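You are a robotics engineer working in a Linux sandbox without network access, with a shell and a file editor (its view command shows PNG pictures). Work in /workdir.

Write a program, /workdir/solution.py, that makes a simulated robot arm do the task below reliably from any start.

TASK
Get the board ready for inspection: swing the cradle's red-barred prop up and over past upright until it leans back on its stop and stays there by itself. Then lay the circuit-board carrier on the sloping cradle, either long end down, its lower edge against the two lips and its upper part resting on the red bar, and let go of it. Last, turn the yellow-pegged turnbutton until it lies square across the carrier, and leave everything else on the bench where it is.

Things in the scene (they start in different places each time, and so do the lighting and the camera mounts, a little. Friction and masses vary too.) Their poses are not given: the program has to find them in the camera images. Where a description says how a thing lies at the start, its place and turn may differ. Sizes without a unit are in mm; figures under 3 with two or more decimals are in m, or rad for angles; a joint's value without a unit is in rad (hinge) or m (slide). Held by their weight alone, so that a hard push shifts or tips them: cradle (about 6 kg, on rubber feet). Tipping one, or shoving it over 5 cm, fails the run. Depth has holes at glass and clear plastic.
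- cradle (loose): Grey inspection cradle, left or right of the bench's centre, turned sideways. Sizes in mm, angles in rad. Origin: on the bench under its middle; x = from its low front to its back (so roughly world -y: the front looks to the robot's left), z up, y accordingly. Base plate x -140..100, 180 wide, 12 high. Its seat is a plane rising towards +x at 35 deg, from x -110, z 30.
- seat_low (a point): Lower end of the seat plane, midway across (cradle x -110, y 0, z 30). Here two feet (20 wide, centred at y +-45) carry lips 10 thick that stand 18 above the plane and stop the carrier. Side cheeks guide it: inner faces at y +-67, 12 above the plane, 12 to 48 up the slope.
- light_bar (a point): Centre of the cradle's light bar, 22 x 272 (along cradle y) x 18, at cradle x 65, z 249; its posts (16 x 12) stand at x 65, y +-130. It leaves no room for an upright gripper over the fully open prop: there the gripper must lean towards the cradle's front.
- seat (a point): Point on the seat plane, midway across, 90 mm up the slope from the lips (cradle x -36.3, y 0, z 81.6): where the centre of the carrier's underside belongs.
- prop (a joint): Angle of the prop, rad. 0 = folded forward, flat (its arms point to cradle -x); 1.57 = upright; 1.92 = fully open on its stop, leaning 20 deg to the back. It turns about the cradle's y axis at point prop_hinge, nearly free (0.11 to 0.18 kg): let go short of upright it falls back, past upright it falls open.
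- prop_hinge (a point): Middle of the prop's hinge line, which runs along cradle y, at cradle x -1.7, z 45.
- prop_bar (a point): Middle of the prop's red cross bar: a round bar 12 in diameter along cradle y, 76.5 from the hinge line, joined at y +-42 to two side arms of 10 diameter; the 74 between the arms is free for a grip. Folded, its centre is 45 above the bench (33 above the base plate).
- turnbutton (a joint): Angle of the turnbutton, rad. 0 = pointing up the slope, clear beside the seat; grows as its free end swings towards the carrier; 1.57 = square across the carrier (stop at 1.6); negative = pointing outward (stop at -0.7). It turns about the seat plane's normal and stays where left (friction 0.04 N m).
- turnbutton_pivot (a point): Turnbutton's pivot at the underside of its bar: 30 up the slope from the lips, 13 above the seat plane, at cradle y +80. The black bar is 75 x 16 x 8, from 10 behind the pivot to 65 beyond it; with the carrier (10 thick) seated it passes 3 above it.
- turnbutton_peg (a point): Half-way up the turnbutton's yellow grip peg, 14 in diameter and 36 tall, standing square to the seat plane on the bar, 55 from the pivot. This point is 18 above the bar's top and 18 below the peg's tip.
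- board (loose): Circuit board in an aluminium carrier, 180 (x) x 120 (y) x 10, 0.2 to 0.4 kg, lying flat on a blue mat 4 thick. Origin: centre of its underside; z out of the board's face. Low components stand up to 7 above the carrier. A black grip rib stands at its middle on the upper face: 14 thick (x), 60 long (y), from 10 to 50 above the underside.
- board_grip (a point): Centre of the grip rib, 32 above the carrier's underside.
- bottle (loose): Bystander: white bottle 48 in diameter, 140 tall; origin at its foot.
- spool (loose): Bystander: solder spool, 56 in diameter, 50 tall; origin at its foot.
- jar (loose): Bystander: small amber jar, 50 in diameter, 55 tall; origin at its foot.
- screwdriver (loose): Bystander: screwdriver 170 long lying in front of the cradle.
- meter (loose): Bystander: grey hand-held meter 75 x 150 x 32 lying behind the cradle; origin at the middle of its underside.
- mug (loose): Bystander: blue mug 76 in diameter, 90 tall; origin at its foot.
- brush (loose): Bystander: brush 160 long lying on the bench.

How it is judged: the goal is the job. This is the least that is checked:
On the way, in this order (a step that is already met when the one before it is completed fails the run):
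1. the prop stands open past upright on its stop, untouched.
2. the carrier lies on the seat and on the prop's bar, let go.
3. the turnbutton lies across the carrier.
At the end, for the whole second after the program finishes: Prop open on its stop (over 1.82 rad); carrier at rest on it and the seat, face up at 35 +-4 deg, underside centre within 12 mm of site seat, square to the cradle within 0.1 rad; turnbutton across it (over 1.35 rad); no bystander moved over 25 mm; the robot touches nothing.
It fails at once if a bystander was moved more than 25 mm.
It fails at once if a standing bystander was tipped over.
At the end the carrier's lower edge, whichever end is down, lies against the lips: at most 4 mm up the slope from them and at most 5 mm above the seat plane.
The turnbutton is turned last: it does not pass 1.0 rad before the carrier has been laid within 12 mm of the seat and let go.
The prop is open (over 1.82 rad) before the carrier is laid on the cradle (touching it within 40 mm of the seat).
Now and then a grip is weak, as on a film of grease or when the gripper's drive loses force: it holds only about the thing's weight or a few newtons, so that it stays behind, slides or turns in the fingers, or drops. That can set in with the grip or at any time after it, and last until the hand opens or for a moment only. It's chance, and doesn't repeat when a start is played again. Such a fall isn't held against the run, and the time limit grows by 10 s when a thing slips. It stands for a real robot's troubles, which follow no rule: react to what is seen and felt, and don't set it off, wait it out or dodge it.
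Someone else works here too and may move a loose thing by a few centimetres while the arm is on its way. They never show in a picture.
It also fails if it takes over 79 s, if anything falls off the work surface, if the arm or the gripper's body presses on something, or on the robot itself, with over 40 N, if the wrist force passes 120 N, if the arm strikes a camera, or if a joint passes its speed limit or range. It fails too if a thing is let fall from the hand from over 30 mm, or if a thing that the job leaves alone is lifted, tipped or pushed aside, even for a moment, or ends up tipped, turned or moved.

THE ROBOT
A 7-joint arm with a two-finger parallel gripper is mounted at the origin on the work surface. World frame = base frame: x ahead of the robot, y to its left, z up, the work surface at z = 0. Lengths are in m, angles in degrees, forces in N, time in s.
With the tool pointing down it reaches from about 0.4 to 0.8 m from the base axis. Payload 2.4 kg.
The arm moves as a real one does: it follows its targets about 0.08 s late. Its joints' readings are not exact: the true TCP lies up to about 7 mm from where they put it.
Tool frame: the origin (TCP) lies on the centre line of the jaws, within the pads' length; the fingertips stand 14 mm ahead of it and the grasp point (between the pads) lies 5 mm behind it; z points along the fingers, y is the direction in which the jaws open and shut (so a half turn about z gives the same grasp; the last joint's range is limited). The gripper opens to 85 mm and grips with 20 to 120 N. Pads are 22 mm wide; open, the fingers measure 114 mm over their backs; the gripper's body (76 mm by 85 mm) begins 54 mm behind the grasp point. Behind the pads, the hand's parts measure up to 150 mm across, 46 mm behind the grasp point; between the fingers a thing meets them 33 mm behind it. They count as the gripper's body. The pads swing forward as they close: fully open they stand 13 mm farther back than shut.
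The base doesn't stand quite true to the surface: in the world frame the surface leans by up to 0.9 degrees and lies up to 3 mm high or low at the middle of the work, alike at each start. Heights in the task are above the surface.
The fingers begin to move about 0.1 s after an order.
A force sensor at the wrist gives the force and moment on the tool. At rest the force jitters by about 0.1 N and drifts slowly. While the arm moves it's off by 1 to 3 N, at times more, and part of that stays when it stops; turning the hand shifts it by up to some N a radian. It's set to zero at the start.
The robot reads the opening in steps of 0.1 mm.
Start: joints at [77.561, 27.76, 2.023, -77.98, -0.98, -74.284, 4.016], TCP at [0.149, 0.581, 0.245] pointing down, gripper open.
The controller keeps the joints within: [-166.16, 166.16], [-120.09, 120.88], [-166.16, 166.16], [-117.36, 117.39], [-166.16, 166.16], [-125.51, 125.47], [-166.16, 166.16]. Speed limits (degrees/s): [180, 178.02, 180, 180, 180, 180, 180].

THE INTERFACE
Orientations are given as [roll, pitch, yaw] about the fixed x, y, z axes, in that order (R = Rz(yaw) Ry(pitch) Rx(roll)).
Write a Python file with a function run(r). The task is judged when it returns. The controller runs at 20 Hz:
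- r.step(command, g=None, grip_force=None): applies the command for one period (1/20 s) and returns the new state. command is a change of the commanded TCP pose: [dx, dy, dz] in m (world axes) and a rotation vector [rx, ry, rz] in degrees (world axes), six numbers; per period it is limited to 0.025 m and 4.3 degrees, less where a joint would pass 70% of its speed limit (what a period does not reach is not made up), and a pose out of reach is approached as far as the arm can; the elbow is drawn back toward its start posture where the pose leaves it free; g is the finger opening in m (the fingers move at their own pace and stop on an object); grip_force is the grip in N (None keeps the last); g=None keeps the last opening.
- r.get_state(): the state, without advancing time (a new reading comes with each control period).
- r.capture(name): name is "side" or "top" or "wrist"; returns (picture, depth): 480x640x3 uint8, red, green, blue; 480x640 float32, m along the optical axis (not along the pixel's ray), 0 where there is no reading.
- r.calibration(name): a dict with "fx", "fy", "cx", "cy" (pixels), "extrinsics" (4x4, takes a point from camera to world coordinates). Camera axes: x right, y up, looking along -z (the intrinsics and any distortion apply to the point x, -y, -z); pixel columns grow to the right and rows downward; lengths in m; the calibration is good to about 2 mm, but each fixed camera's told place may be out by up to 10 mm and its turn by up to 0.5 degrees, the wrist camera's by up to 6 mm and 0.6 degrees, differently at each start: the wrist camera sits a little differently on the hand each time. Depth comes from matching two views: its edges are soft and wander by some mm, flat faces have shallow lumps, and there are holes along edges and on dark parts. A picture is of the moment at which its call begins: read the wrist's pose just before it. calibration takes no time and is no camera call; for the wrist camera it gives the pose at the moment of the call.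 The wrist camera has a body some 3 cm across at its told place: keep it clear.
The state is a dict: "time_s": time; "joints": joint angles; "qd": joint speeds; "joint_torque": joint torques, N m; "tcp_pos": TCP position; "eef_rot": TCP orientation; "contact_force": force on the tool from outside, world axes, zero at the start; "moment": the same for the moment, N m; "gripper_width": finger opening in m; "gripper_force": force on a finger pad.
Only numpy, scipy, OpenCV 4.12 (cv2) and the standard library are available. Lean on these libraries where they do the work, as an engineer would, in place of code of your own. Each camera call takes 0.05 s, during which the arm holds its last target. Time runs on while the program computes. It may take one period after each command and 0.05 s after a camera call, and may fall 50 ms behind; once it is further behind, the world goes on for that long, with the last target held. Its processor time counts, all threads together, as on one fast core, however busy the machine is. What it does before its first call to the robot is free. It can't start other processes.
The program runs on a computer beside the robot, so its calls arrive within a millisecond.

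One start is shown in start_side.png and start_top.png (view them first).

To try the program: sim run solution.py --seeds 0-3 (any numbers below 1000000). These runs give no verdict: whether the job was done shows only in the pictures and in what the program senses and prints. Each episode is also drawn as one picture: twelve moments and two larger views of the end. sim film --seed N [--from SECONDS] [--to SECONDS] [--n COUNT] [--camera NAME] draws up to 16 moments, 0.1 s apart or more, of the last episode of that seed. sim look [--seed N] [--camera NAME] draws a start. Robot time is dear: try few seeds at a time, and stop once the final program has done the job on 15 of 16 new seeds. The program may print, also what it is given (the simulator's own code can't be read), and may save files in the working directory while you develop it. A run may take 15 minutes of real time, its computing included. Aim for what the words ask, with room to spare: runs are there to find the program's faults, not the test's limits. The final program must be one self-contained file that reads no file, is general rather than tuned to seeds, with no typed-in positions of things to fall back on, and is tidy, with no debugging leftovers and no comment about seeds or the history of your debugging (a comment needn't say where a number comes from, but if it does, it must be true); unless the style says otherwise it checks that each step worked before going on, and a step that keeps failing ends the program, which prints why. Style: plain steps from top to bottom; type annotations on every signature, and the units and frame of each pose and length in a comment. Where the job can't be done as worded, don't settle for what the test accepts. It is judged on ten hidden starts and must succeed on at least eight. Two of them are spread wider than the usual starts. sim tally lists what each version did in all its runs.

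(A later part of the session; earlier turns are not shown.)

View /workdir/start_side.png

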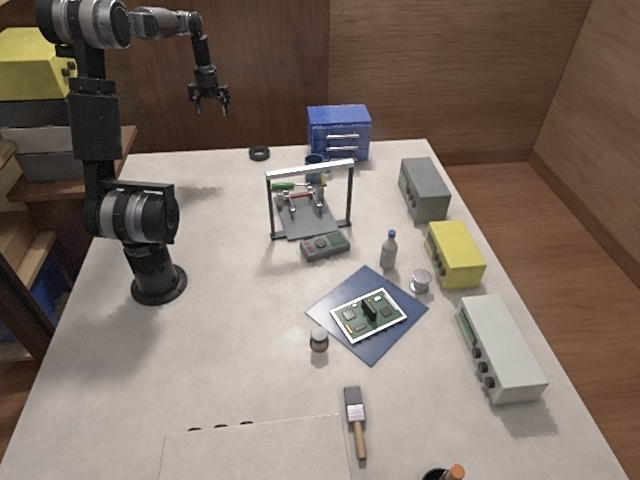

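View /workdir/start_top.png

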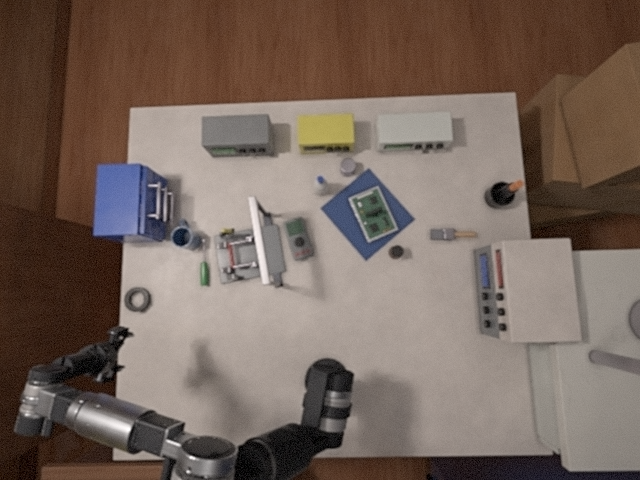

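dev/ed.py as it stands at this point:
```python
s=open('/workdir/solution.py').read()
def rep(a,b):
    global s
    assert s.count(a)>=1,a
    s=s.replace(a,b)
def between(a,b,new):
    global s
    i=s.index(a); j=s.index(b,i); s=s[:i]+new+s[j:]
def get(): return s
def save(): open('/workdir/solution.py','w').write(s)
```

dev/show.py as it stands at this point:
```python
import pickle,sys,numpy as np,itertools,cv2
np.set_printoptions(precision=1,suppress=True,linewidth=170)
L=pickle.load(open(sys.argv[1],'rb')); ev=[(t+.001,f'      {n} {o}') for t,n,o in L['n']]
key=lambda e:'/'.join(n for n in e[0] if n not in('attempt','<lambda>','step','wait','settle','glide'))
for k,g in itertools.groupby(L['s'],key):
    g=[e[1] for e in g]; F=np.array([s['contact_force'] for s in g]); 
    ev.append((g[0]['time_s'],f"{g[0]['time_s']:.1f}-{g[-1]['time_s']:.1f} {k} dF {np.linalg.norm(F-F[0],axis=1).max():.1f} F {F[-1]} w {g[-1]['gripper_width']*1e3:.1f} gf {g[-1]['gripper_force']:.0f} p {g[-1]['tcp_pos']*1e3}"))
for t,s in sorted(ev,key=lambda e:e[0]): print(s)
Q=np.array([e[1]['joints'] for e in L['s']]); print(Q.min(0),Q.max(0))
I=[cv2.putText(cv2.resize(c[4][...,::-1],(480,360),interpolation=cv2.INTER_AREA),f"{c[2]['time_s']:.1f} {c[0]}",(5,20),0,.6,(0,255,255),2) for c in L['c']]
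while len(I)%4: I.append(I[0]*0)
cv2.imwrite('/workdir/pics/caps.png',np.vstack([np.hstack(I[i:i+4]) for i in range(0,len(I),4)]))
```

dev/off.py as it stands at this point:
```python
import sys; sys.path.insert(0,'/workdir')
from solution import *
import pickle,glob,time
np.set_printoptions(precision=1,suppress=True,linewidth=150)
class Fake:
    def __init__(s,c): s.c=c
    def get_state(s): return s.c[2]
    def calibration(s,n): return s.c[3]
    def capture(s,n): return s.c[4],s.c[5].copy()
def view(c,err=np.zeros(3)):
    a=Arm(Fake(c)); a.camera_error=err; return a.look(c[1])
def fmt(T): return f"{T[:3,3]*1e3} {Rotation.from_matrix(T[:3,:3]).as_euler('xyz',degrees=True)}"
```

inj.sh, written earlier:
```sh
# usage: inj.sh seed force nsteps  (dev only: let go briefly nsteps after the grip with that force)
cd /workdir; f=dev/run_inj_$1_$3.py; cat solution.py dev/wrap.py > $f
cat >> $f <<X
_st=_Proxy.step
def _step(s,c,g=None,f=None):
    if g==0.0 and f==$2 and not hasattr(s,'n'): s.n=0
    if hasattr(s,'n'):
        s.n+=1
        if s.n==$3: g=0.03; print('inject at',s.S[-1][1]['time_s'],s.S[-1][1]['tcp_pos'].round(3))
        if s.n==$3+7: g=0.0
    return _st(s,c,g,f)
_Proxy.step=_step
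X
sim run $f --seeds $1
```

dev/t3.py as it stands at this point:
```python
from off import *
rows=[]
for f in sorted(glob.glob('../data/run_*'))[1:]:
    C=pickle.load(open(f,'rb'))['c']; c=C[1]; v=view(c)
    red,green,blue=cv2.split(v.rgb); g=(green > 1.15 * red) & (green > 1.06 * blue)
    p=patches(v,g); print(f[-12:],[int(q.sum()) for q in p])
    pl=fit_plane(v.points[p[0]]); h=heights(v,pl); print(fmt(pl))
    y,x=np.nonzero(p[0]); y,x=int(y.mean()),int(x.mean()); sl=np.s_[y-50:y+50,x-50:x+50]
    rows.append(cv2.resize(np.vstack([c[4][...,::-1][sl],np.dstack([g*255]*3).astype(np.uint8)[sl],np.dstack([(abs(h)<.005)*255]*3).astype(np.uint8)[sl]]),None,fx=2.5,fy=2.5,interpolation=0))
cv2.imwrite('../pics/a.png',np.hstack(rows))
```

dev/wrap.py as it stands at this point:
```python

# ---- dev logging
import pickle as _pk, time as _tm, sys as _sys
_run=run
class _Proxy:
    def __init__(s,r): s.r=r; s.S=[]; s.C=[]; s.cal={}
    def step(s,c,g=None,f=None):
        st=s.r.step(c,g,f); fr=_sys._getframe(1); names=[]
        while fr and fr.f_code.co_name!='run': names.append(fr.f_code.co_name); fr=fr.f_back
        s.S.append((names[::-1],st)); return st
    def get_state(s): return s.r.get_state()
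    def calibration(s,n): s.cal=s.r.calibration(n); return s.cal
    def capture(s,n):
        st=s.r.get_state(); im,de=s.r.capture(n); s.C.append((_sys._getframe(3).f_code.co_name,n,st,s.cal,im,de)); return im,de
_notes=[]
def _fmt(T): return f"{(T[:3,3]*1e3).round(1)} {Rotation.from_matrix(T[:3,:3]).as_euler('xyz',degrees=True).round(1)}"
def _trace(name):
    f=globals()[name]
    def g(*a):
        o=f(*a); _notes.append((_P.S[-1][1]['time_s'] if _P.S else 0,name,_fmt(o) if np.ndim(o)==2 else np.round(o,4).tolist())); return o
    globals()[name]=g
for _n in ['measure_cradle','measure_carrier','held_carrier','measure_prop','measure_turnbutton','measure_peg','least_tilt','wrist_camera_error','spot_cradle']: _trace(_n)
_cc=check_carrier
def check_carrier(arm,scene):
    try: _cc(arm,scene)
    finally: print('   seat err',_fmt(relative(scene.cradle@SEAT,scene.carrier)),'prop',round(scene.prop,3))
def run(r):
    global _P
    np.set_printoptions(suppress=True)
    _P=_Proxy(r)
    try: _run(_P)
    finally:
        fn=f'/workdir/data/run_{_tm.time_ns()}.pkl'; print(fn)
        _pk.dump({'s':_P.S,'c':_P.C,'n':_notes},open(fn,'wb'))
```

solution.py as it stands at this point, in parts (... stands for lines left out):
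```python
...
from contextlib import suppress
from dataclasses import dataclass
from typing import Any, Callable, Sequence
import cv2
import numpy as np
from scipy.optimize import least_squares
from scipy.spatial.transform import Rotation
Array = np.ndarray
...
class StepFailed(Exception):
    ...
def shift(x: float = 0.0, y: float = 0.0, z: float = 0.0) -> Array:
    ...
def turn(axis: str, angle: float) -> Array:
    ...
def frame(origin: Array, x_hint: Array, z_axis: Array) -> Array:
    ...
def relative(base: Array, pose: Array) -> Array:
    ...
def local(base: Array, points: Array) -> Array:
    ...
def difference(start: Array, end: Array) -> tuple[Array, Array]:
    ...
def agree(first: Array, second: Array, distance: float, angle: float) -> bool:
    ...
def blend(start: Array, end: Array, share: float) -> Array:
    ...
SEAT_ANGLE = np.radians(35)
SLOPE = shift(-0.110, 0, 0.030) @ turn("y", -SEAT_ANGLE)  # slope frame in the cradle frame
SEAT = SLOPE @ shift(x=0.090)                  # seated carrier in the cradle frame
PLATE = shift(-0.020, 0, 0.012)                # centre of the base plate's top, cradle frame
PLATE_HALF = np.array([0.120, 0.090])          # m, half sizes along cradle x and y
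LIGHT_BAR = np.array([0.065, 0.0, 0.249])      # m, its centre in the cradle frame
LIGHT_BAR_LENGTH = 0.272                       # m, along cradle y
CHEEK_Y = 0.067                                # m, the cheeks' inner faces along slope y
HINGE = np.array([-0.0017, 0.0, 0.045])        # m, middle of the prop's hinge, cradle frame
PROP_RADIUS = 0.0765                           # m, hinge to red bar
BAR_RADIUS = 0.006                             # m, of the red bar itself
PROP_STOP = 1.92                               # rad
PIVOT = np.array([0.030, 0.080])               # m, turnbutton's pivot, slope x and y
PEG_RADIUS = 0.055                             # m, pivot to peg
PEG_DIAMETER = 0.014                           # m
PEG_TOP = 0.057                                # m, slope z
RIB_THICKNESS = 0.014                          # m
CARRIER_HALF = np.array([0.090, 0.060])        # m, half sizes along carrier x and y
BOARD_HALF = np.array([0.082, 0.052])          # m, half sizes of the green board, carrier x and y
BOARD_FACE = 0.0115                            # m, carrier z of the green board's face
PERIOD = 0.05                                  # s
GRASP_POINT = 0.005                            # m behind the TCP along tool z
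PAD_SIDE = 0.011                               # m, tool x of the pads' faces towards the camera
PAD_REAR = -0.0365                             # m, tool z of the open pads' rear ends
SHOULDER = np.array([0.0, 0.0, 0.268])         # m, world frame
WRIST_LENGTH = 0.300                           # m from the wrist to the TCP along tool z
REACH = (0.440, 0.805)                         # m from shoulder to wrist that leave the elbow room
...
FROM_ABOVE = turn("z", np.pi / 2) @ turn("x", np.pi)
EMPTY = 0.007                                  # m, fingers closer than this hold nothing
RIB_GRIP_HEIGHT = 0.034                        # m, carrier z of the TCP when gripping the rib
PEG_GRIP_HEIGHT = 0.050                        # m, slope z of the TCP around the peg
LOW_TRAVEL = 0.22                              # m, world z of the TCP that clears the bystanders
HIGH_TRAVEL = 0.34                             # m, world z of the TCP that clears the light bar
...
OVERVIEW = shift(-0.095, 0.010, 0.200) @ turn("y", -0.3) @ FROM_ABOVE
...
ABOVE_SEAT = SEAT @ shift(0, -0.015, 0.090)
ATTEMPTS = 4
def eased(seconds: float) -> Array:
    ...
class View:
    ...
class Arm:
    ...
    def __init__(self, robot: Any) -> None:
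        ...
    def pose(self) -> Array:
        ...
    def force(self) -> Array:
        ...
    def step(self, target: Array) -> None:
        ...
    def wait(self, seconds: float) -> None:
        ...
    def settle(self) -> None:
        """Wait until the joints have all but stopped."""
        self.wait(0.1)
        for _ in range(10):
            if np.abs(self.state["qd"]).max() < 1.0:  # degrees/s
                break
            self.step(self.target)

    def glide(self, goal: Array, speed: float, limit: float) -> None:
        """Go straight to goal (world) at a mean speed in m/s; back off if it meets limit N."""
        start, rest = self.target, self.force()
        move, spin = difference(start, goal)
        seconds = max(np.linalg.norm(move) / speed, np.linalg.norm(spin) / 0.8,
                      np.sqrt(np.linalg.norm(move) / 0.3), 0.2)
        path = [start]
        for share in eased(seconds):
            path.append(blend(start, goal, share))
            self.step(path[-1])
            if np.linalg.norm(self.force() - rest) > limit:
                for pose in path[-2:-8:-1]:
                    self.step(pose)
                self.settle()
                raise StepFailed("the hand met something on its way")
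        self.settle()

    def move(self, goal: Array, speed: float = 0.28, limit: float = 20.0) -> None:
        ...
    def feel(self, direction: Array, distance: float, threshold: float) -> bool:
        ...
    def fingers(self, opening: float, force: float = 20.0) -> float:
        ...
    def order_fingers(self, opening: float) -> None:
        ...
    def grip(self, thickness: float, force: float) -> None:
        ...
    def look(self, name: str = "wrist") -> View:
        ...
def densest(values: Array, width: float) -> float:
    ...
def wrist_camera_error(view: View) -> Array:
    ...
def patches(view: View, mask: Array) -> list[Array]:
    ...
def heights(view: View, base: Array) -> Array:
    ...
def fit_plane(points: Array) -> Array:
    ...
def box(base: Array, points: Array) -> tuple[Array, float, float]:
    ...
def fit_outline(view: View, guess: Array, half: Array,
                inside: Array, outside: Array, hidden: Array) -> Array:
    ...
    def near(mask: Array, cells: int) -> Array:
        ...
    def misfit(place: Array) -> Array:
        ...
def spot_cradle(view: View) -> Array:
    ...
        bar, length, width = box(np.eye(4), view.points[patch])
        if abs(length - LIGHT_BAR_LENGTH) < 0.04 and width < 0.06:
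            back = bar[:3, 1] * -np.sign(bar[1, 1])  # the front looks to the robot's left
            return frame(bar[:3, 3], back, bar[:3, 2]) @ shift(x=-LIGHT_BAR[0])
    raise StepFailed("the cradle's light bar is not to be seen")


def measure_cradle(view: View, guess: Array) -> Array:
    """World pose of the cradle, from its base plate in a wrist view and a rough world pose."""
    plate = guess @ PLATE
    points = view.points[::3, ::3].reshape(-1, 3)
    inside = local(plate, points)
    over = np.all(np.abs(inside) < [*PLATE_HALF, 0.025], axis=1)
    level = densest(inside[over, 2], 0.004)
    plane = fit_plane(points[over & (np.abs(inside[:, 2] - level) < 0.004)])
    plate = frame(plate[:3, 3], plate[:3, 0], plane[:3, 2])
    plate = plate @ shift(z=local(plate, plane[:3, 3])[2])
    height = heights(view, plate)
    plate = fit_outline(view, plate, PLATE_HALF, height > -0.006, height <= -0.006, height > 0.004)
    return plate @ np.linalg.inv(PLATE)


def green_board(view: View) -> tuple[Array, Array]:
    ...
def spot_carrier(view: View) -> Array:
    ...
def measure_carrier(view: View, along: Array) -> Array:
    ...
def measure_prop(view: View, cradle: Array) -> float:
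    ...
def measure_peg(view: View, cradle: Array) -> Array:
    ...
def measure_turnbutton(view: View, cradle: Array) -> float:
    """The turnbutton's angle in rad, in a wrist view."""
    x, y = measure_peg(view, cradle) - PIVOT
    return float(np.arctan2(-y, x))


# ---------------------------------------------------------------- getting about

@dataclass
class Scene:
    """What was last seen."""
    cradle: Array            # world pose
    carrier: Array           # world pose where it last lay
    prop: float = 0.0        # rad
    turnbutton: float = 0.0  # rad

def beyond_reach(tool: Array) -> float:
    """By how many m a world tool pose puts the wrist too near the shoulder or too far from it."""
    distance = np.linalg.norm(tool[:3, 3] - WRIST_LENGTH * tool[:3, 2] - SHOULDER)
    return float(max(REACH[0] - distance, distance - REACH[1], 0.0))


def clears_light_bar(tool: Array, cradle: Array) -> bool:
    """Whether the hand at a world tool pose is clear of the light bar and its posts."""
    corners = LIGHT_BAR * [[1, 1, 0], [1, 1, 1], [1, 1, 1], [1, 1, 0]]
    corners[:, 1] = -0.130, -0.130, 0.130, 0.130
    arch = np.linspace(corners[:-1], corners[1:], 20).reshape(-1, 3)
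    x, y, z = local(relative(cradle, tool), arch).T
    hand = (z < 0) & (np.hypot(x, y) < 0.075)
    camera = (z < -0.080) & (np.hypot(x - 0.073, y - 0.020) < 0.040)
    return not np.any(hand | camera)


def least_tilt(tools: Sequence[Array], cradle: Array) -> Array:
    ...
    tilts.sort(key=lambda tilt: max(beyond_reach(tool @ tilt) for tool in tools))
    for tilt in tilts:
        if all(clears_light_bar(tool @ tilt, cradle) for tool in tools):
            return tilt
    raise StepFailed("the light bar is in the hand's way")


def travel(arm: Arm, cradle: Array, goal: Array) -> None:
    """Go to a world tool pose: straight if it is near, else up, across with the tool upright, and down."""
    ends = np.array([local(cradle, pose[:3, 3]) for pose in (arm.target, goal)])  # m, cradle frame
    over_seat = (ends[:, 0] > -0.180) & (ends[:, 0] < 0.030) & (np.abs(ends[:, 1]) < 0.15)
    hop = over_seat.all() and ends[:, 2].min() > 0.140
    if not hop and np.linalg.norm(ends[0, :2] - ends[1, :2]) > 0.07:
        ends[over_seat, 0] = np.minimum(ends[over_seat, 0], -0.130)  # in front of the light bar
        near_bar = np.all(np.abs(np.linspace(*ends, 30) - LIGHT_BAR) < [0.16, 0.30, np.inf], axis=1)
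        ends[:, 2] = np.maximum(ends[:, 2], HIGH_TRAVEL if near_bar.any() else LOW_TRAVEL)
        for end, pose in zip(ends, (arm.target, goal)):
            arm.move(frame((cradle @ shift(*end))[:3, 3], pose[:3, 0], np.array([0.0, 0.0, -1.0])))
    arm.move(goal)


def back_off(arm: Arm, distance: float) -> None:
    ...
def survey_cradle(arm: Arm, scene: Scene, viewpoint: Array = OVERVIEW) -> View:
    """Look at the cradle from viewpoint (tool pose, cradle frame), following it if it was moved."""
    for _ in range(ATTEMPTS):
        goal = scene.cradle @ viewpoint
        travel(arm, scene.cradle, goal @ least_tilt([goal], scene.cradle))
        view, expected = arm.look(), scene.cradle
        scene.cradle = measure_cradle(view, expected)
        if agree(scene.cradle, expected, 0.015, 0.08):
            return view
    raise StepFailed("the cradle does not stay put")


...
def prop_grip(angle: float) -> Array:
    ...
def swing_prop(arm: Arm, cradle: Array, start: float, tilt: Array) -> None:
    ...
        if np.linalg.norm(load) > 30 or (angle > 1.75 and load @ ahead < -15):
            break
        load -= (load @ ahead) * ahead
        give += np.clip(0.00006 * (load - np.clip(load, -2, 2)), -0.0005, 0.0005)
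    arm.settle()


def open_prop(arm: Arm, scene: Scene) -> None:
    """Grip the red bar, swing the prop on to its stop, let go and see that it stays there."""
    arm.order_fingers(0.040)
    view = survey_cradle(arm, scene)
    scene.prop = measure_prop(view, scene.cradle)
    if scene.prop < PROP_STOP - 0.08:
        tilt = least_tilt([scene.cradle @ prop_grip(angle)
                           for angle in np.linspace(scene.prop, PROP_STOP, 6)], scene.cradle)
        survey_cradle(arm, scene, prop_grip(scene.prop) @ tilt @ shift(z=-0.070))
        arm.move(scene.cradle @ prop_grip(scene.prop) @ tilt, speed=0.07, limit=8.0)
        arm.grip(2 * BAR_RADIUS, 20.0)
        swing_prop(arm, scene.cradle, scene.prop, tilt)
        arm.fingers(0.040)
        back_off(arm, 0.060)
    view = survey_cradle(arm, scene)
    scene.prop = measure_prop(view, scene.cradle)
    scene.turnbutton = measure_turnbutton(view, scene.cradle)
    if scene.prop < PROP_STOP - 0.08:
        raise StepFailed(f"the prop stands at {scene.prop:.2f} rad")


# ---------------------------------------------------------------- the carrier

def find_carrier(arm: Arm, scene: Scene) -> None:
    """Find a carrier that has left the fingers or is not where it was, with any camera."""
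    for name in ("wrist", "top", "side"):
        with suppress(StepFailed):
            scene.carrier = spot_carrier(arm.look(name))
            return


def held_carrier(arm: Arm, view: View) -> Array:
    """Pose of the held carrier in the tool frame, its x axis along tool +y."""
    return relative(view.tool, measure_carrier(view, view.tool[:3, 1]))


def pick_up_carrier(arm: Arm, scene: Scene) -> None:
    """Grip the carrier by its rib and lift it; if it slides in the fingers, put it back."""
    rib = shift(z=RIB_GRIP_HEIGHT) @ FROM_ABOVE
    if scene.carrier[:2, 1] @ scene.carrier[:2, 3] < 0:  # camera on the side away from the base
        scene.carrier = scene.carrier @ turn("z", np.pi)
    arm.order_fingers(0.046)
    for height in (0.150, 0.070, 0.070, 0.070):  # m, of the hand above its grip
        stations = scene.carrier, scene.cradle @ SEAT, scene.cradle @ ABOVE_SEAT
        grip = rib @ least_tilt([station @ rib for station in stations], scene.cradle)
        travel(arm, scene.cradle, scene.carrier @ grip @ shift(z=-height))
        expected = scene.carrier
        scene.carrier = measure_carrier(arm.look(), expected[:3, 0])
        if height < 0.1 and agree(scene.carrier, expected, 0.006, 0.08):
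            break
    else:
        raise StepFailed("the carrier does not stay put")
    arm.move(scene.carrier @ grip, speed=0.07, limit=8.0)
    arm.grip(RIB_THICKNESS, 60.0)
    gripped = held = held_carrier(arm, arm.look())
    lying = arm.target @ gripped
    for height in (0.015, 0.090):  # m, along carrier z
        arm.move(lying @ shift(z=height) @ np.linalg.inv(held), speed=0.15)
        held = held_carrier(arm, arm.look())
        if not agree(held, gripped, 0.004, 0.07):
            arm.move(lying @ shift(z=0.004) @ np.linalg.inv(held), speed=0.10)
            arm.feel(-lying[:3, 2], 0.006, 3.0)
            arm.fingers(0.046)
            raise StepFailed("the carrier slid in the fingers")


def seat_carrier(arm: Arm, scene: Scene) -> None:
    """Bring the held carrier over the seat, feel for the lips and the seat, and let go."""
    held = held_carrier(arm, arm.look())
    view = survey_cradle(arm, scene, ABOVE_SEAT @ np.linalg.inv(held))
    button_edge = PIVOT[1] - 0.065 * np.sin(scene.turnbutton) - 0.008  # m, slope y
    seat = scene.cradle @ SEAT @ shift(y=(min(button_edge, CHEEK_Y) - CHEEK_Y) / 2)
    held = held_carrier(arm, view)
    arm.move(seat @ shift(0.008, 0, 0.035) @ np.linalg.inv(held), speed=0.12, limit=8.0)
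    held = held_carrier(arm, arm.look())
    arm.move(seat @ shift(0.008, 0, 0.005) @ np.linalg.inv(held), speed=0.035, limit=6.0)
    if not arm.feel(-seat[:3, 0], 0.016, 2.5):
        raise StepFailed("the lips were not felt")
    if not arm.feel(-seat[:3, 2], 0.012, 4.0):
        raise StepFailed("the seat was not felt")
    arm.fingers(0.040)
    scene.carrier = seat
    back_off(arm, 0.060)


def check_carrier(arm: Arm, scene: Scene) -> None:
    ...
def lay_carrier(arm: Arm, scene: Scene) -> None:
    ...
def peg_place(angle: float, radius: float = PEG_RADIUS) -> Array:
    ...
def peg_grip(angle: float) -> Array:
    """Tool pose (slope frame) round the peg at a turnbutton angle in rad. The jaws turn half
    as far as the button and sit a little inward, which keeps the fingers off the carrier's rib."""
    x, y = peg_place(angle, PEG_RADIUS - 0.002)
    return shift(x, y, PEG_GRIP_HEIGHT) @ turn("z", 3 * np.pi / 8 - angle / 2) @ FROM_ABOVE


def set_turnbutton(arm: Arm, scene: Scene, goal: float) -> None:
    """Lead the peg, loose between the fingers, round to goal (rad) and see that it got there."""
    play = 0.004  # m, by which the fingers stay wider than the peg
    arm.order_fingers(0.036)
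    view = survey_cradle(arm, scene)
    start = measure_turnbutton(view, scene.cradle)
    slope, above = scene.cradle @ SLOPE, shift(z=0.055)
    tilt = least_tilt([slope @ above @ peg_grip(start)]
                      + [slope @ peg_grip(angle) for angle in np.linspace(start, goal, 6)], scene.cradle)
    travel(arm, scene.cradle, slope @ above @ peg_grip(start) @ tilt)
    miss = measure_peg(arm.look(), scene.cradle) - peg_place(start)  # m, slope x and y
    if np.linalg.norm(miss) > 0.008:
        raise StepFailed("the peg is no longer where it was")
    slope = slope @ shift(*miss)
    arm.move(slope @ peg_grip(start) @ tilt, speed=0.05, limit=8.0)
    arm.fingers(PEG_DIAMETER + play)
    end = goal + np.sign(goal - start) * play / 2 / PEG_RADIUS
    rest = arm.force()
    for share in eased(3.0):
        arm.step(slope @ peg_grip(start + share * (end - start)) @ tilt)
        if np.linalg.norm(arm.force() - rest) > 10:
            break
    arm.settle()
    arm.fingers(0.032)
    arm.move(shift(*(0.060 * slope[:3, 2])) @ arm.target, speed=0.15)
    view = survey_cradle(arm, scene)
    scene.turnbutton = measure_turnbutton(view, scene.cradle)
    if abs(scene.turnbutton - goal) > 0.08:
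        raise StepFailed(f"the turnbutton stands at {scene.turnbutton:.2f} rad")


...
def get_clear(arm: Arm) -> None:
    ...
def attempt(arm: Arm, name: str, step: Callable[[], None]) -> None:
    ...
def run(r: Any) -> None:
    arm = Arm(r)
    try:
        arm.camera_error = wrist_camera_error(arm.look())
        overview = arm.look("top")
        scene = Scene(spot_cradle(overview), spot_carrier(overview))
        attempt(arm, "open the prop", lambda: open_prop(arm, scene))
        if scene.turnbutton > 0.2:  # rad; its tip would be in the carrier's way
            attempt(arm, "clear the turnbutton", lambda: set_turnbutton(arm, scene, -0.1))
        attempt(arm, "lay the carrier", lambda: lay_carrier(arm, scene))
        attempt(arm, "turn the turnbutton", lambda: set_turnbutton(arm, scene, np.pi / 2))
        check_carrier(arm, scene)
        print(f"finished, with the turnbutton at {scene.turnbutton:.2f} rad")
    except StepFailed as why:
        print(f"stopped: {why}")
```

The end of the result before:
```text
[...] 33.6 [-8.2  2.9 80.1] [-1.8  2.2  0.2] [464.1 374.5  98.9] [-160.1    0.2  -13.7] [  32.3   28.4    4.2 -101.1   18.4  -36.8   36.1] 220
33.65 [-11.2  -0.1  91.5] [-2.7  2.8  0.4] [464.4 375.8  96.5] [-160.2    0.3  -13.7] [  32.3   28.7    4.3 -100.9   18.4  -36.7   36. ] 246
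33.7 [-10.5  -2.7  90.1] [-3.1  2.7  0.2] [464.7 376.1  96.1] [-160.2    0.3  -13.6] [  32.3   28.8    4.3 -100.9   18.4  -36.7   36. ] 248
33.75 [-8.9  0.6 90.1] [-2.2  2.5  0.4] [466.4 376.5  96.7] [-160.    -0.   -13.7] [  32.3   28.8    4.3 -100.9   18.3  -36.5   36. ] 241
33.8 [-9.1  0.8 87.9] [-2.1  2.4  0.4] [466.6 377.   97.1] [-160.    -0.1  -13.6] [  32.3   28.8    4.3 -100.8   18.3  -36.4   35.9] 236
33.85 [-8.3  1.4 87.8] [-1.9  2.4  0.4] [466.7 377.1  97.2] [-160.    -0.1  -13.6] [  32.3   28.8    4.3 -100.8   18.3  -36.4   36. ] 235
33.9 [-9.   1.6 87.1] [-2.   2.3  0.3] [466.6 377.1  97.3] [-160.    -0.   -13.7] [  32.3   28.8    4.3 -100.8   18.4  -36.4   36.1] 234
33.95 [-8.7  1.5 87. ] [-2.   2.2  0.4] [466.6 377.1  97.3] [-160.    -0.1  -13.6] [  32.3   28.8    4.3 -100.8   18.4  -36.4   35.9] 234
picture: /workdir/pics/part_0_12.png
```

```bash
cd /workdir/dev; python3 - <<'E'
from ed import *
between("    def glide(","    def move(",'''    def give_way(self) -> None:
        """Stop where the hand is, then yield to whatever pushes on it."""
        here = self.pose()
        for share in (1 / 2, 1 / 2, 1):
            self.step(blend(self.target, here, share))
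        for _ in range(20):
            load = np.linalg.norm(self.force())
            if load < 8:
                break
            self.step(shift(*(0.001 * self.force() / load)) @ self.target)

    def glide(self, goal: Array, speed: float, limit: float) -> None:
        """Go straight to goal (world) at a mean speed in m/s; give way if it meets limit N."""
        start, rest = self.target, self.force()
        move, spin = difference(start, goal)
        seconds = max(np.linalg.norm(move) / speed, np.linalg.norm(spin) / 0.8,
                      np.sqrt(np.linalg.norm(move) / 0.3), 0.2)
        for share in eased(seconds):
            self.step(blend(start, goal, share))
            force = self.force()
            if np.linalg.norm(force - rest) > limit and np.linalg.norm(force) > np.linalg.norm(rest):
                self.give_way()
                raise StepFailed("the hand met something on its way")
        self.settle()

''')
between("    gripped = held = held_carrier","def seat_carrier",'''    lift_carrier(arm, scene.cradle)


''')
rep('"""Grip the carrier by its rib and lift it; if it slides in the fingers, put it back."""','"""Close in on the carrier, following it if it was moved, grip it by its rib and lift it."""')
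rep("def pick_up_carrier(",'''def lift_carrier(arm: Arm, cradle: Array) -> None:
    """Lift the gripped carrier; if it slides in the fingers, put it back."""
    gripped = held = held_carrier(arm, arm.look())
    lying = arm.target @ gripped
    up = lying[:3, 2]  # unit vector, world axes
    if local(cradle, lying[:3, 3])[0] < 0 and up @ cradle[:3, 0] > 0:
        up = cradle[:3, 2] - 0.2 * cradle[:3, 0]  # away from the prop and the light bar
    for height in (0.015, 0.090):  # m
        arm.move(shift(*(height * up)) @ lying @ np.linalg.inv(held), speed=0.12)
        held = held_carrier(arm, arm.look())
        if not agree(held, gripped, 0.004, 0.07):
            arm.move(shift(*(0.004 * up)) @ lying @ np.linalg.inv(held), speed=0.07, limit=10.0)
            arm.feel(-up, 0.006, 3.0)
            arm.fingers(0.046)
            raise StepFailed("the carrier slid in the fingers")


def pick_up_carrier(''')
rep('''    if local(cradle, lying[:3, 3])[0] < 0 and up @ cradle[:3, 0] > 0:
        up = cradle[:3, 2] - 0.2 * cradle[:3, 0]  # away from the prop and the light bar
''','''    if -0.2 < local(cradle, lying[:3, 3])[0] < 0 and up @ cradle[:3, 0] > 0:
        up = (cradle @ turn("y", -0.2))[:3, 2]  # away from the prop and the light bar
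''')
save()
E
sed -i 's/g=0.03;/g=${5:-0.03};/' inj.sh
bash inj.sh 4 20 16 18 & bash inj.sh 12 60 108 & bash inj.sh 2 60 9 4 0.016 & bash inj.sh 39 60 84 & wait
```

```text
seed 39: ran (35.45 s)
  peaks (forces smoothed over 0.04 s; joint_speed as a share of its limit): {'wrist_N': 9.59, 'joint_speed': 0.35}
  printed:
    12.3 s: open the prop: done
    inject at 24.2 [0.496 0.013 0.338]
    24.9 s: lay the carrier: it slipped out of the fingers
    31.2 s: lay the carrier: the carrier's face is not to be seen
    33.1 s: lay the carrier: the carrier's face is not to be seen
    34.1 s: lay the carrier: the carrier's face is not to be seen
    stopped: could not lay the carrier
    /workdir/data/run_1799221295754564950.pkl
seed 39 drawn, picture: /workdir/pics/film_31_39.png
1 run
seed 12: ran (42.2 s)
  peaks (forces smoothed over 0.04 s; joint_speed as a share of its limit): {'wrist_N': 68.38, 'joint_speed': 0.45}
  printed:
    12.3 s: open the prop: done
    inject at 24.7 [0.457 0.425 0.34 ]
    25.4 s: lay the carrier: it slipped out of the fingers
    31.7 s: lay the carrier: the carrier's face is not to be seen
    38.7 s: lay the carrier: the hand met something on its way
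    40.9 s: lay the carrier: the hand met something on its way
    stopped: could not lay the carrier
    /workdir/data/run_1799221299408531324.pkl
seed 12 drawn, picture: /workdir/pics/film_33_12.png
1 run
seed 4: ran (50.25 s, 0.05 s of it while the program computed)
  peaks (forces smoothed over 0.04 s; joint_speed as a share of its limit): {'wrist_N': 11.89, 'joint_speed': 0.3}
  printed:
    inject at 8.4 [ 0.543 -0.062  0.038]
    9.6 s: open the prop: it slipped out of the fingers
    19.8 s: open the prop: done
       seat err [-1.  -0.8 -0. ] [-0.1  0.  -0.3] prop 1.902
    37.5 s: lay the carrier: done
    48.0 s: turn the turnbutton: done
       seat err [-1.2 -0.9 -0.1] [-0.   0.  -0.2] prop 1.902
    finished, with the turnbutton at 1.56 rad
    /workdir/data/run_1799221304090545192.pkl
seed 4 drawn, picture: /workdir/pics/film_30_4.png
1 run
seed 2: ran (50.85 s, 0.05 s of it while the program computed)
  peaks (forces smoothed over 0.04 s; joint_speed as a share of its limit): {'wrist_N': 12.51, 'joint_speed': 0.31}
  printed:
    13.2 s: open the prop: done
    inject at 19.65 [0.555 0.181 0.036]
    21.9 s: lay the carrier: the carrier slid in the fingers
       seat err [-0.1 -0.4 -0.1] [ 0. -0. -0.] prop 1.909
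    37.5 s: lay the carrier: done
    48.6 s: turn the turnbutton: done
       seat err [-1.3 -0.3 -0.1] [-0.   0.   0.1] prop 1.909
    finished, with the turnbutton at 1.55 rad
    /workdir/data/run_1799221307599319482.pkl
seed 2 drawn, picture: /workdir/pics/film_32_2.png
1 run
```

```bash
cd /workdir/dev; python3 show.py ../data/run_1799221295754564950.pkl >/dev/null; python3 -c "
import cv2; i=cv2.imread('../pics/caps.png'); cv2.imwrite('../pics/a.png',i[1080:])"; python3 show.py ../data/run_1799221299408531324.pkl | tail -38;  python3 -c "
import cv2,numpy as np; i=cv2.imread('../pics/caps.png'); cv2.imwrite('../pics/a.png',np.vstack([cv2.imread('../pics/a.png'),i[1080:]]))"
```

View /workdir/pics/a.png

```text
      least_tilt [0. 0. 0.] [0. 0. 0.]
      measure_carrier [ 541.1 -127.3   -0.9] [  -0.5    0.8 -113.8]
18.1-19.1 lay_carrier/pick_up_carrier/move/_step dF 0.8 F [0.1 0.5 0.4] w 46.0 gf 0 p [ 541.2 -127.5   33.8]
19.2-19.6 lay_carrier/pick_up_carrier/grip/fingers/_step dF 2.2 F [ 0.4  0.3 -0.4] w 13.1 gf 60 p [ 541.2 -127.6   33.7]
      measure_carrier [ 541.9 -127.5   -1. ] [  -0.5    0.9 -114.2]
      held_carrier [ 0.9  0.1 34.7] [179.9  -0.1  90.4]
19.7-20.9 lay_carrier/pick_up_carrier/lift_carrier/move/_step dF 1.6 F [-0.2  0.6 -2.7] w 13.1 gf 60 p [ 542.5 -128.4  124.9]
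      measure_carrier [ 542.6 -127.9   15.5] [  -0.3    1.  -114. ]
      held_carrier [ 0.8  0.1 34.7] [179.9  -0.2  90.2]
      measure_carrier [ 543.4 -128.5   90.3] [  -0.4    1.  -113.9]
      held_carrier [ 1.   0.2 34.7] [179.8  -0.2  90. ]
      measure_carrier [ 543.3 -128.7   90.3] [  -0.4    0.9 -114. ]
      held_carrier [ 1.   0.2 34.7] [179.9  -0.2  90. ]
      least_tilt [0. 0. 0.] [0. 0. 0.]
21.0-25.4 lay_carrier/seat_carrier/survey_cradle/travel/move/_step dF 4.4 F [ 1.  -0.4 -1.1] w 1.7 gf 0 p [450.4 408.5 197.6]
25.4-25.9 get_clear/_step dF 2.6 F [-0.1  0.5  0.1] w 0.0 gf 0 p [451.  405.9 191.1]
26.0-26.4 get_clear/fingers/_step dF 0.4 F [-0.   0.3  0.2] w 40.0 gf 0 p [450.8 406.1 189.2]
26.6-26.6 lay_carrier/pick_up_carrier/order_fingers/_step dF 0.0 F [0.  0.3 0.2] w 40.0 gf 0 p [450.8 406.1 189.1]
      least_tilt [0. 0. 0.] [0. 0. 0.]
26.7-31.7 lay_carrier/pick_up_carrier/travel/move/_step dF 2.3 F [-0.1  0.4  0.3] w 46.0 gf 0 p [ 541.7 -129.9  184.2]
31.8-32.4 get_clear/_step dF 0.2 F [0.  0.4 0.2] w 46.0 gf 0 p [ 541.5 -130.   184. ]
32.4-32.6 get_clear/fingers/_step dF 0.3 F [0.  0.4 0.4] w 40.0 gf 0 p [ 541.5 -130.   184. ]
32.8-32.8 lay_carrier/pick_up_carrier/order_fingers/_step dF 0.0 F [-0.1  0.3  0.2] w 40.0 gf 0 p [ 541.5 -129.9  184. ]
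      least_tilt [0. 0. 0.] [0. 0. 0.]
32.9-38.5 lay_carrier/pick_up_carrier/travel/move/_step dF 97.4 F [-18.1  -1.1  95.7] w 46.0 gf 42 p [501.1 536.4 141.6]
      measure_carrier [493.4 512.7  15.6] [  -1.6  -10.  -106.7]
      least_tilt [0. 0. 0.] [0. 0. 0.]
38.6-38.7 lay_carrier/pick_up_carrier/travel/move/give_way/_step dF 51.9 F [-1.7 -0.5  7.2] w 46.0 gf 3 p [501.1 537.5 143.2]
38.8-38.9 get_clear/_step dF 7.8 F [-2.4  1.2  8.1] w 46.0 gf 3 p [501.1 537.8 143.6]
39.0-39.2 get_clear/fingers/_step dF 5.8 F [-0.7  1.1  7.6] w 40.0 gf 3 p [502.  537.2 143.9]
39.2-39.8 get_clear/back_off/move/_step dF 8.1 F [0.  0.3 0.4] w 40.0 gf 0 p [505.7 546.3 201.7]
39.9-39.9 lay_carrier/pick_up_carrier/order_fingers/_step dF 0.0 F [0.  0.6 0. ] w 40.0 gf 0 p [505.3 546.1 201.3]
      least_tilt [0. 0. 0.] [0. 0. 0.]
40.0-40.8 lay_carrier/pick_up_carrier/travel/move/_step dF 95.0 F [-14.9  -0.7  94. ] w 46.0 gf 45 p [503.1 534.4 141.9]
      measure_carrier [493.6 513.   15.6] [  -1.7  -10.  -106.6]
      least_tilt [0. 0. 0.] [0. 0. 0.]
40.8-40.9 lay_carrier/pick_up_carrier/travel/move/give_way/_step dF 51.6 F [-2.2  1.6  7.2] w 46.0 gf 3 p [503.2 535.2 143.5]
[  -9.8   13.7  -12.6  -96.6  -19.9 -106.7    4. ] [ 77.6  58.8  20.4 -27.6   7.6 -46.1  73.5]
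```

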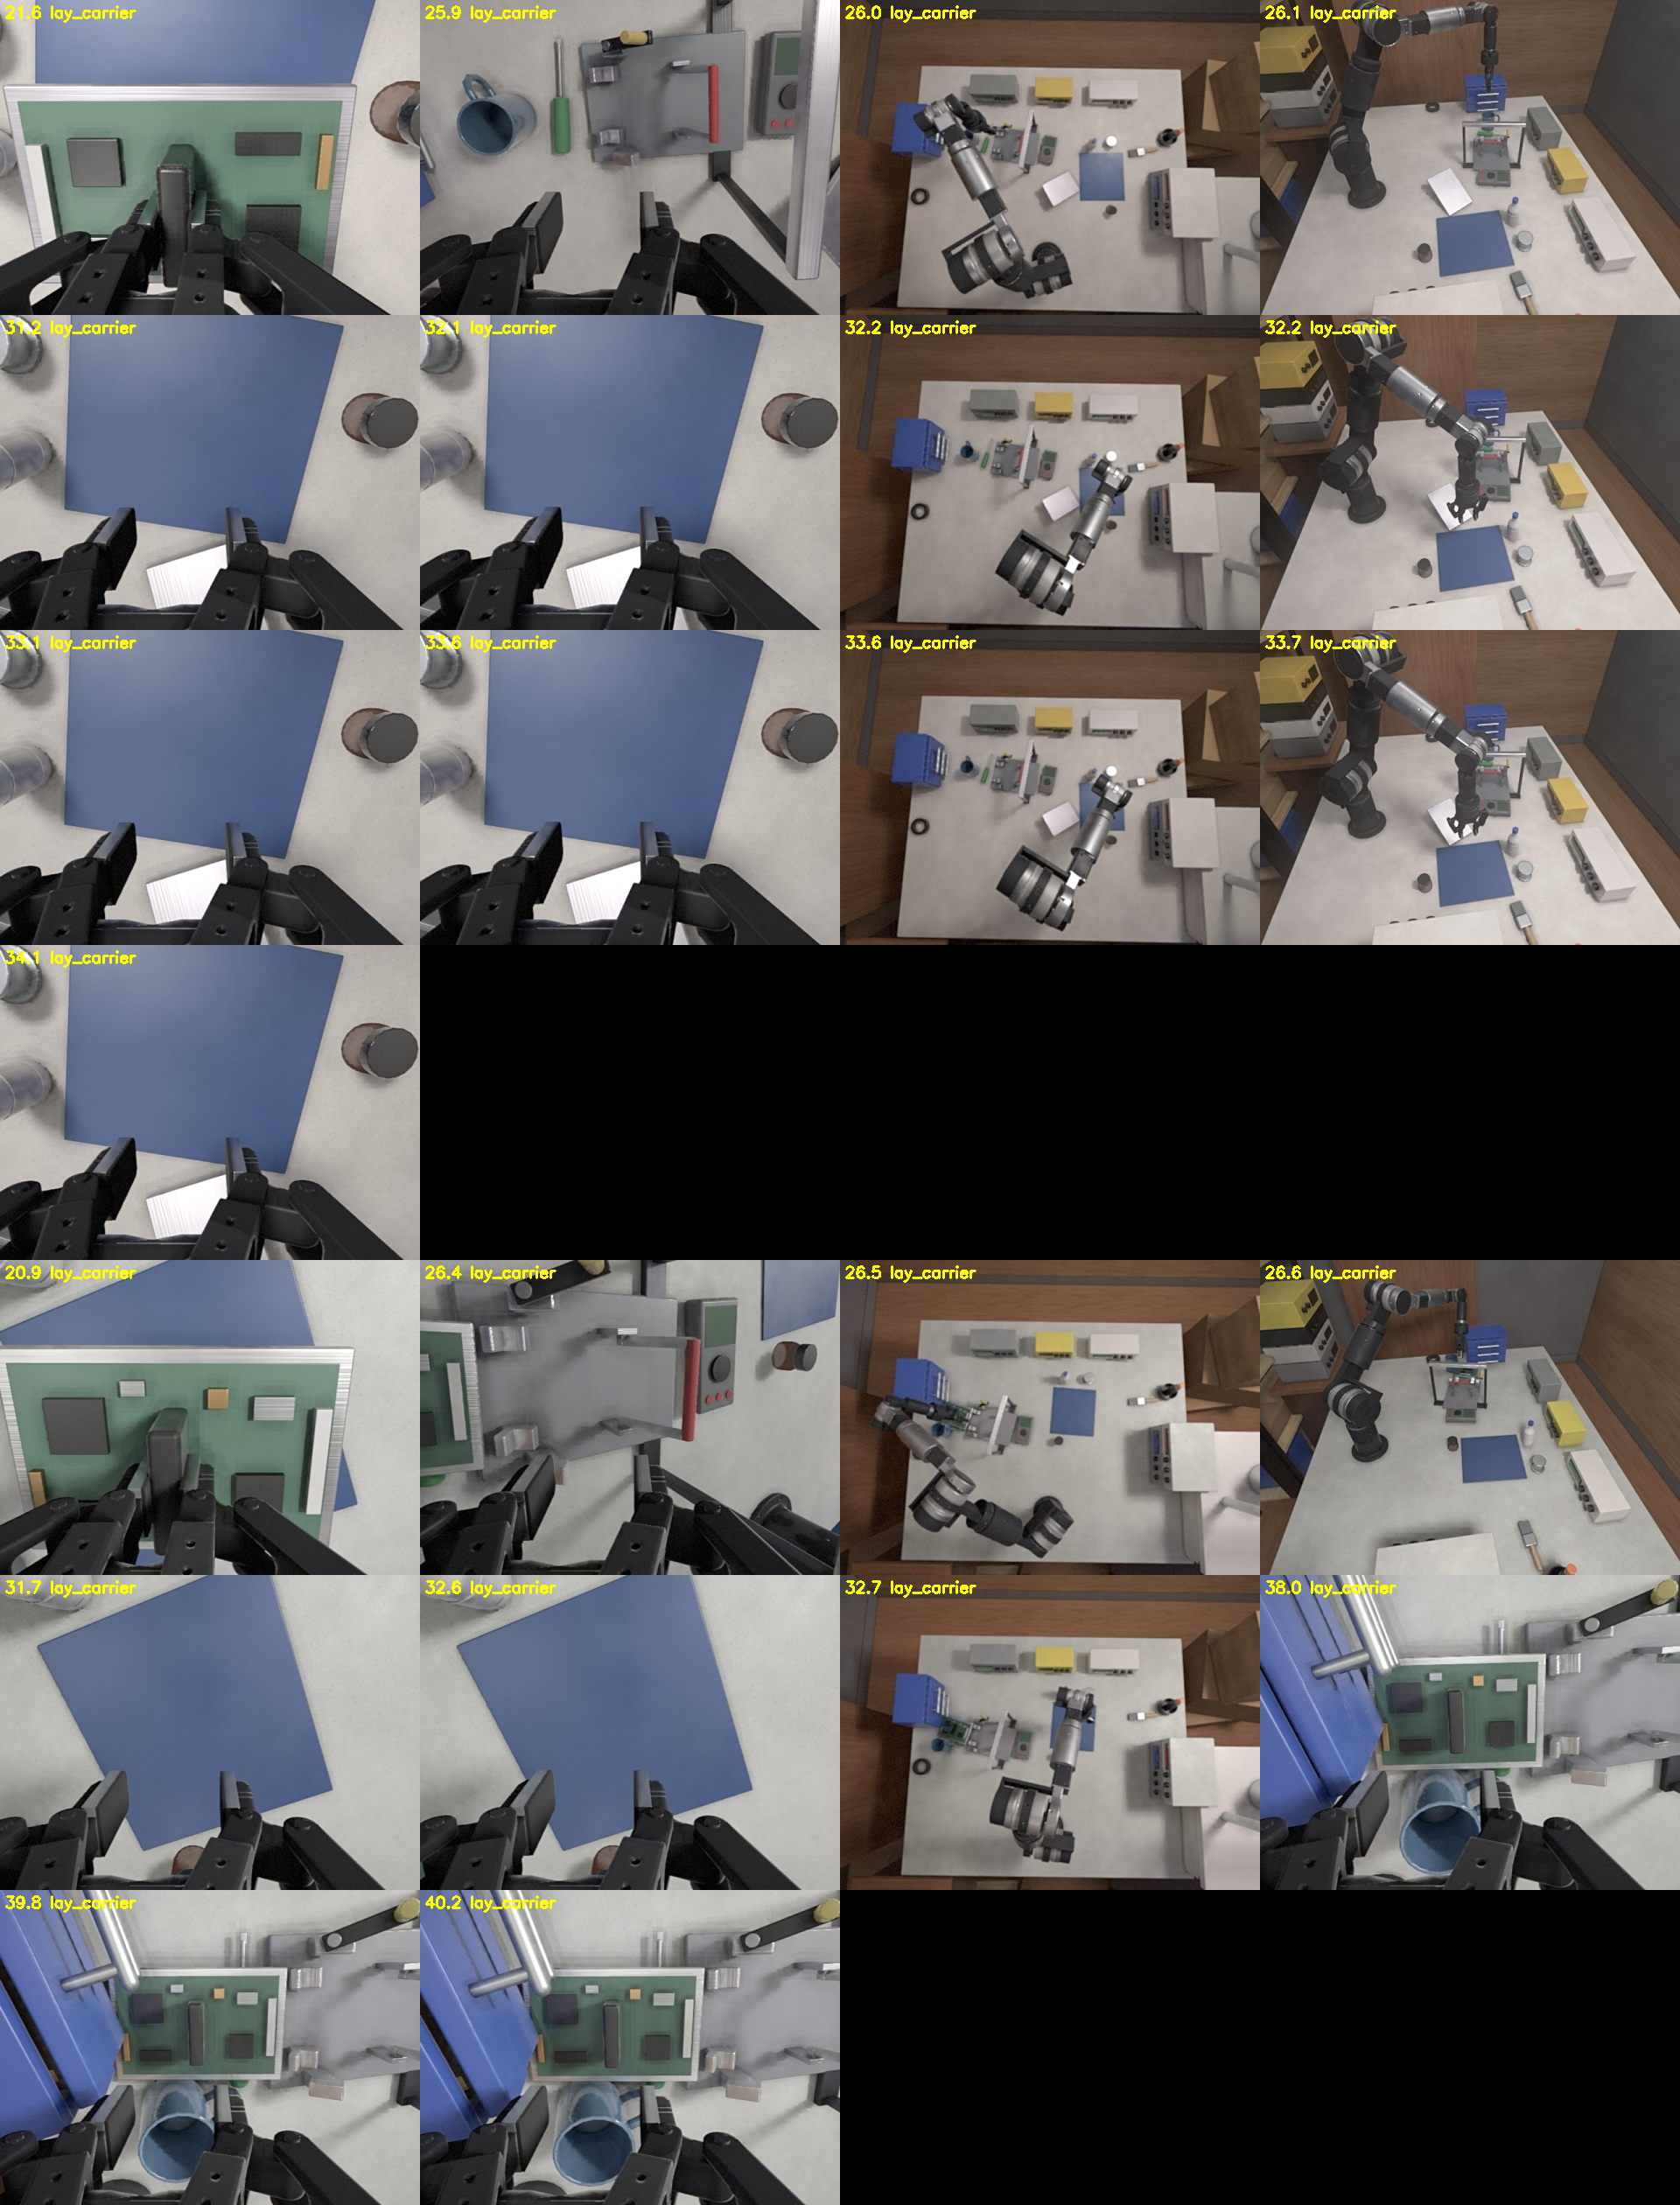

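```bash
cd /workdir/dev; python3 - <<'E'
from ed import *
rep('''    carrier: Array           # world pose where it last lay
    prop: float = 0.0        # rad
''','''    carrier: Array           # world pose where it last lay
    clutter: Array           # m, world points on the tall things that stand round the cradle
''')
rep("def measure_cradle(",'''def spot_clutter(view: View, cradle: Array) -> Array:
    """World points (m) on the tall things other than the cradle in the top camera's view."""
    points = view.points.reshape(-1, 3)
    x, y, z = points.T
    points = points[(x > 0.28) & (np.hypot(x, y) < 1.0) & (z > 0.07) & (z < 0.25)]
    return points[np.any(np.abs(local(cradle, points)[:, :2]) > [0.150, 0.175], axis=1)]


def measure_cradle(''')
between("def clears_light_bar(","def travel(",'''def has_room(tool: Array, scene: Scene) -> bool:
    """Whether the hand, coming along its fingers to a world tool pose, clears the light bar,
    its posts and the clutter."""
    top = LIGHT_BAR[2]
    corners = np.array([[LIGHT_BAR[0], y, z] for y, z in ((-0.13, 0), (-0.13, top), (0.13, top), (0.13, 0))])
    arch = np.linspace(corners[:-1], corners[1:], 30).reshape(-1, 3)  # m, cradle frame

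    def hits(points: Array, margin: float) -> int:
        """How many points (m, tool frame) lie within margin m of the hand or its camera."""
        x, y, z = points.T
        hand = (z < margin - 0.030) & (np.abs(x) < 0.040 + margin) & (np.abs(y) < 0.062 + margin)
        camera = (z < margin - 0.110) & (np.hypot(x - 0.073, y - 0.020) < 0.018 + margin)
        return int(np.sum(hand | camera))

    return (hits(local(relative(scene.cradle, tool), arch), 0.015) == 0
            and hits(local(tool, scene.clutter), 0.0) < 10)


def least_tilt(tools: Sequence[Array], scene: Scene) -> Array:
    """Smallest turn about the jaws' axis (tool frame) that leaves room for the hand at all the
    world tool poses and brings them within reach, or nearest to it."""
    tilts = [turn("y", np.radians(degrees)) for degrees in sorted(range(-25, 26, 5), key=abs)]
    tilts.sort(key=lambda tilt: max(beyond_reach(tool @ tilt) for tool in tools))
    for tilt in tilts:
        if all(has_room(tool @ tilt, scene) for tool in tools):
            return tilt
    raise StepFailed("there is no room for the hand")


def upright(tool: Array, place: Array) -> Array:
    """World tool pose at place (m, world) that points straight down, turned like tool."""
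    return frame(place, tool[:3, 0], np.array([0.0, 0.0, -1.0]))


''')
rep("arm.move(frame((cradle @ shift(*end))[:3, 3], pose[:3, 0], np.array([0.0, 0.0, -1.0])))","arm.move(upright(pose, (cradle @ shift(*end))[:3, 3]))")
rep("least_tilt([goal], scene.cradle)","least_tilt([goal], scene)")
rep("for station in stations], scene.cradle)","for station in stations], scene)")
rep("np.linspace(start, goal, 6)], scene.cradle)","np.linspace(start, goal, 6)], scene)")
between("def open_prop(","# ------",'''def open_prop(arm: Arm, scene: Scene) -> None:
    """Grip the red bar, swing the prop on to its stop, let go and see that it stays there."""
    arm.order_fingers(0.040)
    view = survey_cradle(arm, scene)
    angle = measure_prop(view, scene.cradle)
    if angle < PROP_OPEN:
        tilt = least_tilt([scene.cradle @ prop_grip(a) for a in np.linspace(angle, PROP_STOP, 6)], scene)
        survey_cradle(arm, scene, prop_grip(angle) @ tilt @ shift(z=-0.070))
        arm.move(scene.cradle @ prop_grip(angle) @ tilt, speed=0.07, limit=8.0)
        arm.grip(2 * BAR_RADIUS, 20.0)
        swing_prop(arm, scene.cradle, angle, tilt)
        arm.fingers(0.040)
        back_off(arm, 0.060)
        view = survey_cradle(arm, scene)
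        angle = measure_prop(view, scene.cradle)
    if angle < PROP_OPEN:
        raise StepFailed(f"the prop stands at {angle:.2f} rad")
    scene.turnbutton = measure_turnbutton(view, scene.cradle)


''')
rep("PIVOT = ","PROP_OPEN = 1.85                               # rad, least that counts as on the stop\nPIVOT = ")
between("def find_carrier(","def held_carrier(",'''def find_carrier(arm: Arm, scene: Scene) -> None:
    """Look for the carrier with every camera: from here, from higher up, then over its last place."""
    for place in (None, arm.target[:3, 3], scene.carrier[:3, 3]):  # m, world frame
        if place is not None:
            x, y, _ = local(scene.cradle, place)
            high = scene.cradle @ shift(min(x, -0.130) if x < LIGHT_BAR[0] else x, y, HIGH_TRAVEL)
            travel(arm, scene.cradle, upright(arm.target, high[:3, 3]))
        for name in ("wrist", "top", "side"):
            with suppress(StepFailed):
                scene.carrier = spot_carrier(arm.look(name))
                return
    raise StepFailed("no camera sees the carrier lying face up")


''')
rep('''        scene = Scene(spot_cradle(overview), spot_carrier(overview))
''','''        cradle = spot_cradle(overview)
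        scene = Scene(cradle, spot_carrier(overview), spot_clutter(overview, cradle))
''')
save()
E
sed -i "s/,'prop',round(scene.prop,3))/)/" wrap.py
cat > t9.py <<'E'
from off import *
for f in sorted(glob.glob('../data/run_*')):
    L=pickle.load(open(f,'rb')); C=L['c']
    if len(C)<5: continue
    v=view(C[1]); cr=spot_cradle(v); cl=spot_clutter(v,cr); m={}
    cr=measure_cradle(view(C[2],wrist_camera_error(view(C[0]))),cr); sc=Scene(cr,None,cl); bad=0
    for n,s in L['s'][::4]:
        T=shift(*s['tcp_pos']); T[:3,:3]=Rotation.from_euler('xyz',s['eef_rot'],degrees=True).as_matrix()
        x,y,z=local(T,cl).T
        d=np.minimum(np.max([z+.03,abs(x)-.04,abs(y)-.062],0),np.maximum(z+.11,np.hypot(x-.073,y-.02)-.018))
        k=[a for a in n if a in('open_prop','pick_up_carrier','seat_carrier','set_turnbutton')]
        if k: m[k[0]]=min(m.get(k[0],1),np.sort(d)[9])
        bad+=not has_room(T,sc)
    t=time.process_time(); least_tilt([cr@prop_grip(a) for a in np.linspace(0,1.92,6)],sc)
    print(f[-12:],len(cl),{k:round(v*1e3) for k,v in m.items()},bad,round(time.process_time()-t,3))
E
OMP_NUM_THREADS=1 python3 t9.py
```

```text
28704117.pkl 17175 {'open_prop': 161, 'pick_up_carrier': 102, 'seat_carrier': 106} 0 0.002
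87348919.pkl 17175 {'open_prop': 161, 'pick_up_carrier': 101, 'seat_carrier': 104, 'set_turnbutton': 92} 0 0.003
39663087.pkl 20213 {'open_prop': 163, 'pick_up_carrier': 93, 'seat_carrier': 95, 'set_turnbutton': 151} 0 0.003
85655092.pkl 19157 {'open_prop': 58, 'pick_up_carrier': 85, 'seat_carrier': 70, 'set_turnbutton': 7} 0 0.003
89542114.pkl 19232 {'open_prop': 81, 'pick_up_carrier': 93, 'seat_carrier': 92, 'set_turnbutton': 20} 0 0.003
72676393.pkl 16979 {'open_prop': 129, 'pick_up_carrier': 92, 'seat_carrier': 94, 'set_turnbutton': 162} 0 0.002
18783102.pkl 16433 {'open_prop': 146, 'pick_up_carrier': 59, 'seat_carrier': 71, 'set_turnbutton': 71} 0 0.003
39083611.pkl 19741 {'open_prop': 79, 'pick_up_carrier': 97, 'seat_carrier': 94, 'set_turnbutton': 39} 0 0.003
73861927.pkl 18753 {'open_prop': 120, 'pick_up_carrier': 74, 'seat_carrier': 79, 'set_turnbutton': 80} 0 0.003
29889419.pkl 18423 {'open_prop': 87, 'pick_up_carrier': 63, 'seat_carrier': 71, 'set_turnbutton': 46} 0 0.003
22984907.pkl 20601 {'open_prop': 111, 'pick_up_carrier': 106, 'seat_carrier': 108, 'set_turnbutton': 65} 0 0.003
37349986.pkl 20094 {'open_prop': 119, 'pick_up_carrier': 109, 'seat_carrier': 117, 'set_turnbutton': 44} 0 0.003
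32256611.pkl 18667 {'open_prop': 126, 'pick_up_carrier': 93, 'seat_carrier': 97, 'set_turnbutton': 94} 0 0.003
35938867.pkl 15543 {'open_prop': 175, 'pick_up_carrier': 147, 'seat_carrier': 155, 'set_turnbutton': 106} 0 0.002
38870024.pkl 16433 {'open_prop': 147, 'pick_up_carrier': 59, 'seat_carrier': 71, 'set_turnbutton': 72} 0 0.002
98326547.pkl 20213 {'open_prop': 157, 'pick_up_carrier': 91, 'seat_carrier': 96, 'set_turnbutton': 151} 0 0.003
47847760.pkl 17175 {'open_prop': 152, 'pick_up_carrier': 101, 'seat_carrier': 105, 'set_turnbutton': 94} 0 0.003
82223772.pkl 18423 {'open_prop': 87, 'pick_up_carrier': 63, 'seat_carrier': 75} 0 0.003
26084542.pkl 15543 {'open_prop': 172, 'pick_up_carrier': 146, 'seat_carrier': 146, 'set_turnbutton': 106} 0 0.002
74806125.pkl 16433 {'open_prop': 147, 'pick_up_carrier': 60, 'seat_carrier': 73, 'set_turnbutton': 72} 0 0.002
26058429.pkl 17175 {'open_prop': 153, 'pick_up_carrier': 98, 'seat_carrier': 102, 'set_turnbutton': 93} 0 0.002
54564950.pkl 19741 {'open_prop': 79, 'pick_up_carrier': 97, 'seat_carrier': 98} 0 0.003
08531324.pkl 18423 {'open_prop': 87, 'pick_up_carrier': 2, 'seat_carrier': 72} 0 0.003
90545192.pkl 15543 {'open_prop': 172, 'pick_up_carrier': 146, 'seat_carrier': 151, 'set_turnbutton': 106} 0 0.003
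99319482.pkl 20213 {'open_prop': 157, 'pick_up_carrier': 91, 'seat_carrier': 94, 'set_turnbutton': 152} 0 0.003
```

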